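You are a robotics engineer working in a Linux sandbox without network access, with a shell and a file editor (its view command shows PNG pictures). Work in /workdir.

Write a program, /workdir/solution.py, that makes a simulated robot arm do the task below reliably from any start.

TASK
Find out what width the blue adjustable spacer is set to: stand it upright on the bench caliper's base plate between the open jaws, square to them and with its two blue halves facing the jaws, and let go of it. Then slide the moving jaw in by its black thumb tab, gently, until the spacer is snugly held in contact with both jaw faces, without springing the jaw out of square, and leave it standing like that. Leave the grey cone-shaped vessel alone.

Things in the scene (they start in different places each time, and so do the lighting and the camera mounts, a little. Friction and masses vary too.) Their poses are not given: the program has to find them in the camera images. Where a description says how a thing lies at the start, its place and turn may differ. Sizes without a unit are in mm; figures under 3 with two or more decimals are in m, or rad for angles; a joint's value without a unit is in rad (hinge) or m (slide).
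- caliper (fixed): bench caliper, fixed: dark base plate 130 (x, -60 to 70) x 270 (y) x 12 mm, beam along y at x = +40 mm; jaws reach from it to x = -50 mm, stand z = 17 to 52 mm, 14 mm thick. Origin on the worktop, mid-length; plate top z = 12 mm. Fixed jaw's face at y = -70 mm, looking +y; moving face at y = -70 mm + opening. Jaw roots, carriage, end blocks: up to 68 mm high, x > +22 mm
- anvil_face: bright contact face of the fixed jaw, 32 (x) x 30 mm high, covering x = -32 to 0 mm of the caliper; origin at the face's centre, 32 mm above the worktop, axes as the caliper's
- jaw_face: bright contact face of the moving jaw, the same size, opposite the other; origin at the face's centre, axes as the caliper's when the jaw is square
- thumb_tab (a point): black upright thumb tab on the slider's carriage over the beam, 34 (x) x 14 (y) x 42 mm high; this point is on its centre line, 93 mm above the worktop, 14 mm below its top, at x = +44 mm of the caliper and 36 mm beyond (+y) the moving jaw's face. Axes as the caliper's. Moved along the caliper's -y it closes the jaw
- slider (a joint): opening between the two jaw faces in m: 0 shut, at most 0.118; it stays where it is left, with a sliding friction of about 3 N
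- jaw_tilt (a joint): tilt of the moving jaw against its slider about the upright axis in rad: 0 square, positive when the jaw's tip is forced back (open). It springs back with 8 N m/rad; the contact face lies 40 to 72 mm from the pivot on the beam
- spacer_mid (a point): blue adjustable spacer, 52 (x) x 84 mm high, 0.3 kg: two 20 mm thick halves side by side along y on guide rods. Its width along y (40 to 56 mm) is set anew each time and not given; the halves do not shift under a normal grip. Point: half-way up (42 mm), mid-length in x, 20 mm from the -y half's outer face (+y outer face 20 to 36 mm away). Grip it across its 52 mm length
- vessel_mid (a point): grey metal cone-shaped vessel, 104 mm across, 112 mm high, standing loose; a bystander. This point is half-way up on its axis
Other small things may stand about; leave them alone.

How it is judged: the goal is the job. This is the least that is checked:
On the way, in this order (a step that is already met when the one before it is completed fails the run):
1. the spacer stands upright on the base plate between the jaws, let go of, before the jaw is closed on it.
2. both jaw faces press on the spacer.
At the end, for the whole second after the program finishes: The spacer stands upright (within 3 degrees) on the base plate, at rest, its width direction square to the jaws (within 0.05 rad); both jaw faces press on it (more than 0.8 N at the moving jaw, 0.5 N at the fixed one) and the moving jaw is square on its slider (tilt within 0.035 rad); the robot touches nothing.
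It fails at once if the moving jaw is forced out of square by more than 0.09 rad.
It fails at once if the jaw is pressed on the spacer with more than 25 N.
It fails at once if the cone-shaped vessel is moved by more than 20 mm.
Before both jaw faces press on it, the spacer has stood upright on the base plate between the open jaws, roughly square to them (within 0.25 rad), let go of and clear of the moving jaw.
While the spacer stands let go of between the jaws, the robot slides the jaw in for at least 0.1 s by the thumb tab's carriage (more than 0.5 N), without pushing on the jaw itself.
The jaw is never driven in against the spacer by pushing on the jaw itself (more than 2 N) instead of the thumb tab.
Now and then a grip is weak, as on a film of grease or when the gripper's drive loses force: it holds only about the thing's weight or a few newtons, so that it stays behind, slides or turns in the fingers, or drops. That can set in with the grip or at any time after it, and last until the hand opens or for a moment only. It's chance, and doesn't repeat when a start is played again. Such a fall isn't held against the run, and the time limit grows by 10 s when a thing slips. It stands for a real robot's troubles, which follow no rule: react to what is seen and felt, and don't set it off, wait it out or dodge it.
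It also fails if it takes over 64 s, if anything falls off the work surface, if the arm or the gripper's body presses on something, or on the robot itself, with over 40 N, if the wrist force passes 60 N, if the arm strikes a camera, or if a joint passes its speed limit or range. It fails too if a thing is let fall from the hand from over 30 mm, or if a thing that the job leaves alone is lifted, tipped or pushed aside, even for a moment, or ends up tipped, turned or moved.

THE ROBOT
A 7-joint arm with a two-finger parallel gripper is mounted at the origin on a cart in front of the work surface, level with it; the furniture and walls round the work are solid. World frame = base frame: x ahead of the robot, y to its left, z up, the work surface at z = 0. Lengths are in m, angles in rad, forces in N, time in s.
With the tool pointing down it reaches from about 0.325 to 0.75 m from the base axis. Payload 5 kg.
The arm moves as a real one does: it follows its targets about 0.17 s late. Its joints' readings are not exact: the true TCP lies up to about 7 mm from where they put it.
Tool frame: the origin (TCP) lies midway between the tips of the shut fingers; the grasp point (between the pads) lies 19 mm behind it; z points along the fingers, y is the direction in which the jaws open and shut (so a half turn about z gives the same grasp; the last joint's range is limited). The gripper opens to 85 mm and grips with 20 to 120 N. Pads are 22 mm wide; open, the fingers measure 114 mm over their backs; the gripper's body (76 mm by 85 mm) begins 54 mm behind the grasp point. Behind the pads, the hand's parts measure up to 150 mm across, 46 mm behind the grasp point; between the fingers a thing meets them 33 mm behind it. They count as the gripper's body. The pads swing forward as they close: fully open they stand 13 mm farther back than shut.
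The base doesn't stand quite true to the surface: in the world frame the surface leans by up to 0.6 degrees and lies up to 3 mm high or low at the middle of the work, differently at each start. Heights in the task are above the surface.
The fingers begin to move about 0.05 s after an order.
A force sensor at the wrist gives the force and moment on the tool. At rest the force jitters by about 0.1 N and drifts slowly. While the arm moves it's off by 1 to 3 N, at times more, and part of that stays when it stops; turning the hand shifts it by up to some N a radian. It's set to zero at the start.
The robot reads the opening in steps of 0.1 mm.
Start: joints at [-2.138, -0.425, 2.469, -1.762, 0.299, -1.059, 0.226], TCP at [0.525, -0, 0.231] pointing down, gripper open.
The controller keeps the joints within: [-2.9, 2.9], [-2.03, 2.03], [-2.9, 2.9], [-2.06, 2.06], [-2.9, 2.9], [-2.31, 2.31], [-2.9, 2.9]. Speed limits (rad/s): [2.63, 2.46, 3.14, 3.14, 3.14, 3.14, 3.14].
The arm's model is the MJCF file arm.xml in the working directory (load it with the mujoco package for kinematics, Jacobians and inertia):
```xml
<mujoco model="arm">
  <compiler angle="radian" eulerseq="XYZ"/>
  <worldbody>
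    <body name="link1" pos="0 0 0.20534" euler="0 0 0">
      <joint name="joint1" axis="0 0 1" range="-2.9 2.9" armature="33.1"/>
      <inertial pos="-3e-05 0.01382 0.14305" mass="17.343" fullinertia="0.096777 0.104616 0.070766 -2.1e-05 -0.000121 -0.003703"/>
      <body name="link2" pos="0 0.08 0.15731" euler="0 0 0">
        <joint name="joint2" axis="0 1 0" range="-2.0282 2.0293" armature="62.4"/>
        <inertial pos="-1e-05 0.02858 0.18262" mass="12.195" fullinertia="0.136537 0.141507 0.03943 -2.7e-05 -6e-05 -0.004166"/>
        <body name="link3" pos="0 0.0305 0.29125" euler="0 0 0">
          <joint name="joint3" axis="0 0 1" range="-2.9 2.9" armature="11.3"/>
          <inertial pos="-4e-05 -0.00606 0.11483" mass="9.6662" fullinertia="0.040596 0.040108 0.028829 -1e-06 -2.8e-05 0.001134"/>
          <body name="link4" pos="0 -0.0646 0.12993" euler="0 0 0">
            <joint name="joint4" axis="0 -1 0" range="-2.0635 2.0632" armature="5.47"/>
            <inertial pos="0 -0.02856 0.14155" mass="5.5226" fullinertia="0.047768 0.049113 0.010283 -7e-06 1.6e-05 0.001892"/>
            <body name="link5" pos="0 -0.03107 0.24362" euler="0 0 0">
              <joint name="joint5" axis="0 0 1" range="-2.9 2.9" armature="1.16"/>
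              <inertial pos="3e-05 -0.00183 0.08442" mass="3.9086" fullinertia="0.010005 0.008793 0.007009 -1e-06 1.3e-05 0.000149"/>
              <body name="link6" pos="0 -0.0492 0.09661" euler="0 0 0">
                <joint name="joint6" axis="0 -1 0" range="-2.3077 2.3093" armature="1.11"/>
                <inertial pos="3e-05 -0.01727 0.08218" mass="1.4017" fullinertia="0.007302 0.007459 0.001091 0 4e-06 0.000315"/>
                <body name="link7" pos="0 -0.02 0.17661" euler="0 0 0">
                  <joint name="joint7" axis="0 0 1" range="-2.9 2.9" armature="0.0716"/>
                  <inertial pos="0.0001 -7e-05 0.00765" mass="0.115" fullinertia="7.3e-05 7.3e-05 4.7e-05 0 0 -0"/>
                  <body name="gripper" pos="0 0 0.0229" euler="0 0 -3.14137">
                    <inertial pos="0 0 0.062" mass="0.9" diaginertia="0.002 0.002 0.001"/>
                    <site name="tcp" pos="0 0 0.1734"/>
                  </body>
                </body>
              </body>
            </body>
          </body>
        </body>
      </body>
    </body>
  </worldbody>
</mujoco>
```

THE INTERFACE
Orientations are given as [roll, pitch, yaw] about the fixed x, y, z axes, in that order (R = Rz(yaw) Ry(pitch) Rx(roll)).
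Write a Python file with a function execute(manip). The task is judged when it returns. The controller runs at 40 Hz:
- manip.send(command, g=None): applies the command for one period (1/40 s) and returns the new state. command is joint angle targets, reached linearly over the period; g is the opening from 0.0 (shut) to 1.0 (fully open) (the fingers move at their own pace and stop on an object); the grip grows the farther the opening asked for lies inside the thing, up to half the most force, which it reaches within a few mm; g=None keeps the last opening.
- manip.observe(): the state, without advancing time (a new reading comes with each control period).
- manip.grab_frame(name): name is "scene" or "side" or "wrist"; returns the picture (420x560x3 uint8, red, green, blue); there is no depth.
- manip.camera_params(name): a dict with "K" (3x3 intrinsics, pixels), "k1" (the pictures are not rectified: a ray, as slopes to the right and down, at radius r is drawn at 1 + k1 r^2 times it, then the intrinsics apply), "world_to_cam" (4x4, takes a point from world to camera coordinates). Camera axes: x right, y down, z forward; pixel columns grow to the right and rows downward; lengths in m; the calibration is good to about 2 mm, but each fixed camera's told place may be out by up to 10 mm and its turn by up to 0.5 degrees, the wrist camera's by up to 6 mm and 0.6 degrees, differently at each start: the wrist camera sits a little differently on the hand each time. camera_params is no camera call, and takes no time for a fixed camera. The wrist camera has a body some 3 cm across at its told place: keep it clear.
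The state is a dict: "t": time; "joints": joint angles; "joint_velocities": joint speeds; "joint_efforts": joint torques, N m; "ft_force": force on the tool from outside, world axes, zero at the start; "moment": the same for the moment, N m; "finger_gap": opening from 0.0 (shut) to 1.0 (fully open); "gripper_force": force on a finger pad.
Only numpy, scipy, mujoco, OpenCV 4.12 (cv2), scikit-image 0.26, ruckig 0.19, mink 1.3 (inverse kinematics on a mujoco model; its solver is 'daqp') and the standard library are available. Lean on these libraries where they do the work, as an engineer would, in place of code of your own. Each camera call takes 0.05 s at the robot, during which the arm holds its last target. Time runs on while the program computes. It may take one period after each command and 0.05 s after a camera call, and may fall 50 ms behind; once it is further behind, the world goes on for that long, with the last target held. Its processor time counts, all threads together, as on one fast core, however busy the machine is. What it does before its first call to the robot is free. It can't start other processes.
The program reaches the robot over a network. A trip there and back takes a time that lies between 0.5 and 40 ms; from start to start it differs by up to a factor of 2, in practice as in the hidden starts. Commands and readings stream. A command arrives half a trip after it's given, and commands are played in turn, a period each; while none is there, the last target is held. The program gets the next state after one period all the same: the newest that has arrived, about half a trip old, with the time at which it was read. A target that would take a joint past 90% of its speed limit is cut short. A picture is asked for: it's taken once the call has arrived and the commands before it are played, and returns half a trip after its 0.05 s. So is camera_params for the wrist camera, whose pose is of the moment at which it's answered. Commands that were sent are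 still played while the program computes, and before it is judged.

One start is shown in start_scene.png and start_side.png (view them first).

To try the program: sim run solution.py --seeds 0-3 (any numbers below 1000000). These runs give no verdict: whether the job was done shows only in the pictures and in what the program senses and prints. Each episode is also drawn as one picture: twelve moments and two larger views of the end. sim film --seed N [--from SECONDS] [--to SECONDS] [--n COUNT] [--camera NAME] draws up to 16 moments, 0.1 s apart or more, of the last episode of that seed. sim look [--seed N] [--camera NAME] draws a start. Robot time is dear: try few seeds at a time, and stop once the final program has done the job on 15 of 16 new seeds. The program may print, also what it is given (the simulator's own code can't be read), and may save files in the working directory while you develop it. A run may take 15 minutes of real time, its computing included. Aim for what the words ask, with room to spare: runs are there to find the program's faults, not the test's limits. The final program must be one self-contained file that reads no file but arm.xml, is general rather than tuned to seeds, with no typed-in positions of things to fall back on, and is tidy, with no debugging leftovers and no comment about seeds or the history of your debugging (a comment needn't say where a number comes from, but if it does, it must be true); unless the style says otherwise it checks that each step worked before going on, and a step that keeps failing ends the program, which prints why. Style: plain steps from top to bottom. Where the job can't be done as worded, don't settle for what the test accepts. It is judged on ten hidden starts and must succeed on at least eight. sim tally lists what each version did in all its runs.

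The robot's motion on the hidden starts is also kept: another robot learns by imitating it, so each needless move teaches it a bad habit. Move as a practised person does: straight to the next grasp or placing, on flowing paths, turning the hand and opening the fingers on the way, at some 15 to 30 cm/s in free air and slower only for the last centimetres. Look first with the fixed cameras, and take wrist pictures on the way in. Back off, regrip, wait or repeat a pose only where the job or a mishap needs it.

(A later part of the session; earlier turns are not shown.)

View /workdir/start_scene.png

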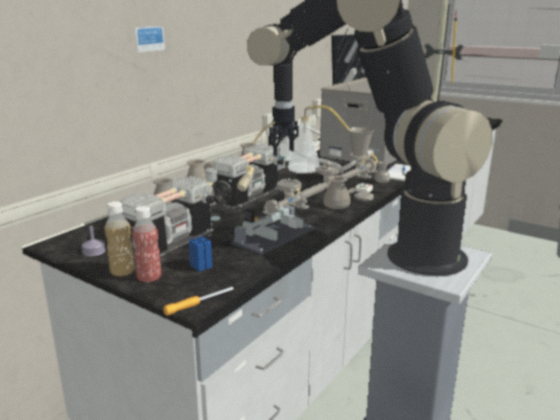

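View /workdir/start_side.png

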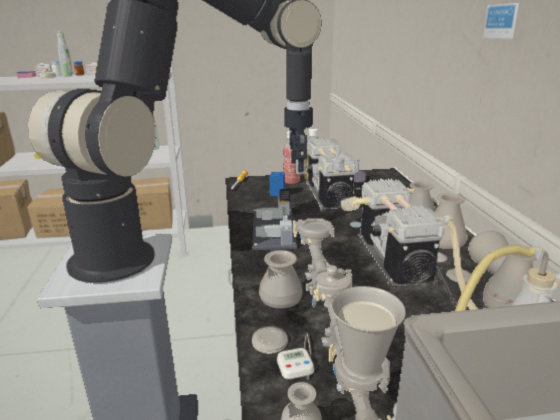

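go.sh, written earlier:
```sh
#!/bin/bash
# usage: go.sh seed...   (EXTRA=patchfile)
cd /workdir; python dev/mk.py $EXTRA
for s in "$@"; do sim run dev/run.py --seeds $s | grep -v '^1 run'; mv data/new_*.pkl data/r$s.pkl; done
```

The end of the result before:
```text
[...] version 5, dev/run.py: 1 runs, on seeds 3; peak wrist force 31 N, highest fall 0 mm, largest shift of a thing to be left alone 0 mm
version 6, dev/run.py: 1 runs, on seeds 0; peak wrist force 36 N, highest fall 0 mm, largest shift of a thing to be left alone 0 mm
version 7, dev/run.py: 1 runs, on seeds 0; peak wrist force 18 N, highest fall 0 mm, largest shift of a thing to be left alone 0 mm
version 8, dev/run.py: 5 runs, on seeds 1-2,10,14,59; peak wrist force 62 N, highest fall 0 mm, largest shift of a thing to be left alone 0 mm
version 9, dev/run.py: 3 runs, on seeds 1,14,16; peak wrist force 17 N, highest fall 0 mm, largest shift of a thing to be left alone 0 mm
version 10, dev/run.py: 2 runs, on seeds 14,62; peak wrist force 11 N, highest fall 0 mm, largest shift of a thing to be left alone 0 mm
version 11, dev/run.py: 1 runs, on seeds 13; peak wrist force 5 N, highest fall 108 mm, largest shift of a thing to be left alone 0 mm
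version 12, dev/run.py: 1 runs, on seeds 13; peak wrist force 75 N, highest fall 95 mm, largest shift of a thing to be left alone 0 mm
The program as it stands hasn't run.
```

```bash
cd /workdir && cat dev/mk.py dev/kt.py; dev/go.sh 70 71 && python dev/summ.py 70 71
```

```text
# builds dev/run.py = solution.py + a recorder (and optional extra patch file)
import sys
s=open('solution.py').read()
s+='''
import pickle,time,traceback
_exec=execute
_f=open('data/new_%d.pkl'%time.time_ns(),'wb')
class _L(list):
    def __init__(s,k): s.k=k
    def append(s,x): list.append(s,0);pickle.dump((s.k,x),_f);_f.flush()
class _Rec:
    def __init__(s,m): s.m=m;s.log=_L(0);s.frames=_L(1);s.ev=_L(2);s.hook=None
    def observe(s): return s.m.observe()
    def send(s,q,g=None):
        if s.hook: g=s.hook(g)
        st=s.m.send(q,g);s.log.append((np.array(q),g,st));return st
    def grab_frame(s,n):
        im=s.m.grab_frame(n);s.frames.append((n,im,s.m.observe()));return im
    def camera_params(s,n): return s.m.camera_params(n)
def _d(x):
    if isinstance(x,np.ndarray) and x.shape==(4,4): return '[%.1f %.1f %.1f|%.3f %.3f %.3f]'%(*(x[:3,3]*1000),*Rotation.from_matrix(x[:3,:3]).as_euler('xyz'))
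    if isinstance(x,tuple): return ' '.join(_d(y) for y in x)
    if isinstance(x,float): return '%.4f'%x
    return '' if x is None else str(x)[:30]
def _wrap(name,rec):
    f=globals()[name]
    def g(*a,**k):
        t=rec.m.observe()['t'];r=f(*a,**k)
        if name=='fit': rec.ev.append((name,t,len(rec.frames)-1,a[0].pose,{id(SPACER):'SPACER',id(CALIPER):'CALIPER',id(PADS):'PADS'}[id(a[2])],r));return r
        rec.ev.append((name,t,rec.m.observe()['t'],_d(r)));return r
    globals()[name]=g
def execute(manip):
    rec=_Rec(manip)
    for n in ('fit','find_caliper','spot_spacer','measure_spacer','track_spacer','refine_caliper','grasp','touch_down','put_between_jaws','look_again','right_spacer','put_back','measure_fallen_spacer','close_jaw','check_standing','stand_up','lay_out'):
        if n in globals(): _wrap(n,rec)
    if '_extra' in globals(): _extra(rec)
    try: _exec(rec)
    except Exception: print(traceback.format_exc()[-500:])
'''
if len(sys.argv)>1: s+=open(sys.argv[1]).read()
open('dev/run.py','w').write(s)
# offline kinematic check of the swing with an ideal arm
import sys;sys.path[:0]=['.','dev']
from solution import *
np.set_printoptions(precision=2,suppress=True,linewidth=200)
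class M:
    def __init__(s): s.q=np.array([-2.138,-0.425,2.469,-1.762,0.299,-1.059,0.226]);s.L=[s.q]
    def observe(s): return dict(joints=s.q,ft_force=np.zeros(3),finger_gap=1,joint_velocities=np.zeros(7))
    def send(s,q,g): s.q=np.array(q);s.L.append(s.q);return s.observe()
    def camera_params(s,n): return dict(world_to_cam=np.eye(4))
lim=np.array([2.63,2.46,3.14,3.14,3.14,3.14,3.14])
for g in [(.37,-.12,.16,0,0,-2.3),(.37,-.3,.16,0,0,.7),(.47,-.14,.16,0,0,-.8),(.38,.42,.16,0,0,-1.75),(.56,.4,.16,0,0,1.2),(.45,.3,.16,0,0,-1.)]:
    m=M();a=Arm(m);a.swing(np.array(g));L=np.array(m.L);P=np.array([a.pose(q) for q in L])
    print(g,len(L)/40,'v',(abs(np.diff(L,axis=0))*40/lim).max(0),'tilt',np.degrees(np.arccos(-P[:,2,2]).max()).round(),'tcpv',np.linalg.norm(np.diff(P[:,:3,3],axis=0),axis=1).max()*40,L[-1],L[:,3].min())
    n=len(L);a.move(raised(np.array(g),-.11));a.move(raised(np.array(g),.02));a.move(np.array([.4,.0,.18,0,0,-1.8]));a.move(np.array([.4,.0,.055,0,0,-1.8]));L=np.array(m.L)[n-1:]
    print('    ',(abs(np.diff(L,axis=0))*40/lim).max(0),L.min(0),L.max(0),(hand_target(a.pose(),-1.8)-a.goal)*1000)
seed 70: ran (19.72 s, 0.98 s of it while the program computed)
  peaks (forces smoothed over 0.04 s; joint_speed as a share of its limit): {'wrist_N': 16.48, 'joint_speed': 0.75}
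  printed:
    The spacer is set to 48.5 mm by the caliper (48.0 mm by the camera alone).
seed 70 drawn, picture: /workdir/pics/film_31_70.png
seed 71: ran (20.1 s, 0.42 s of it while the program computed)
  peaks (forces smoothed over 0.04 s; joint_speed as a share of its limit): {'wrist_N': 9.58, 'joint_speed': 0.64}
  printed:
    The spacer is set to 43.4 mm by the caliper (42.8 mm by the camera alone).
seed 71 drawn, picture: /workdir/pics/film_32_71.png
70 T 18.3 pickF 5 lightF 11-11 downF 19 placed [-0.2  4.7  2.5] -0.003 final [-3.   1.6 -3.5] -0.007 open0 105 slide 3.3 peak 9.0 q [98. 86. 75. 90. 69. 74.]
71 T 18.7 pickF 5 lightF 6-6 downF 6 placed [-0.2  4.9  1.8] 0.001 final [-1.9  0.7 -3.7] -0.009 open0 95 slide 3.9 peak 9.2 q [93. 85. 72. 95. 71. 79.]
```

View /workdir/pics/film_31_70.png

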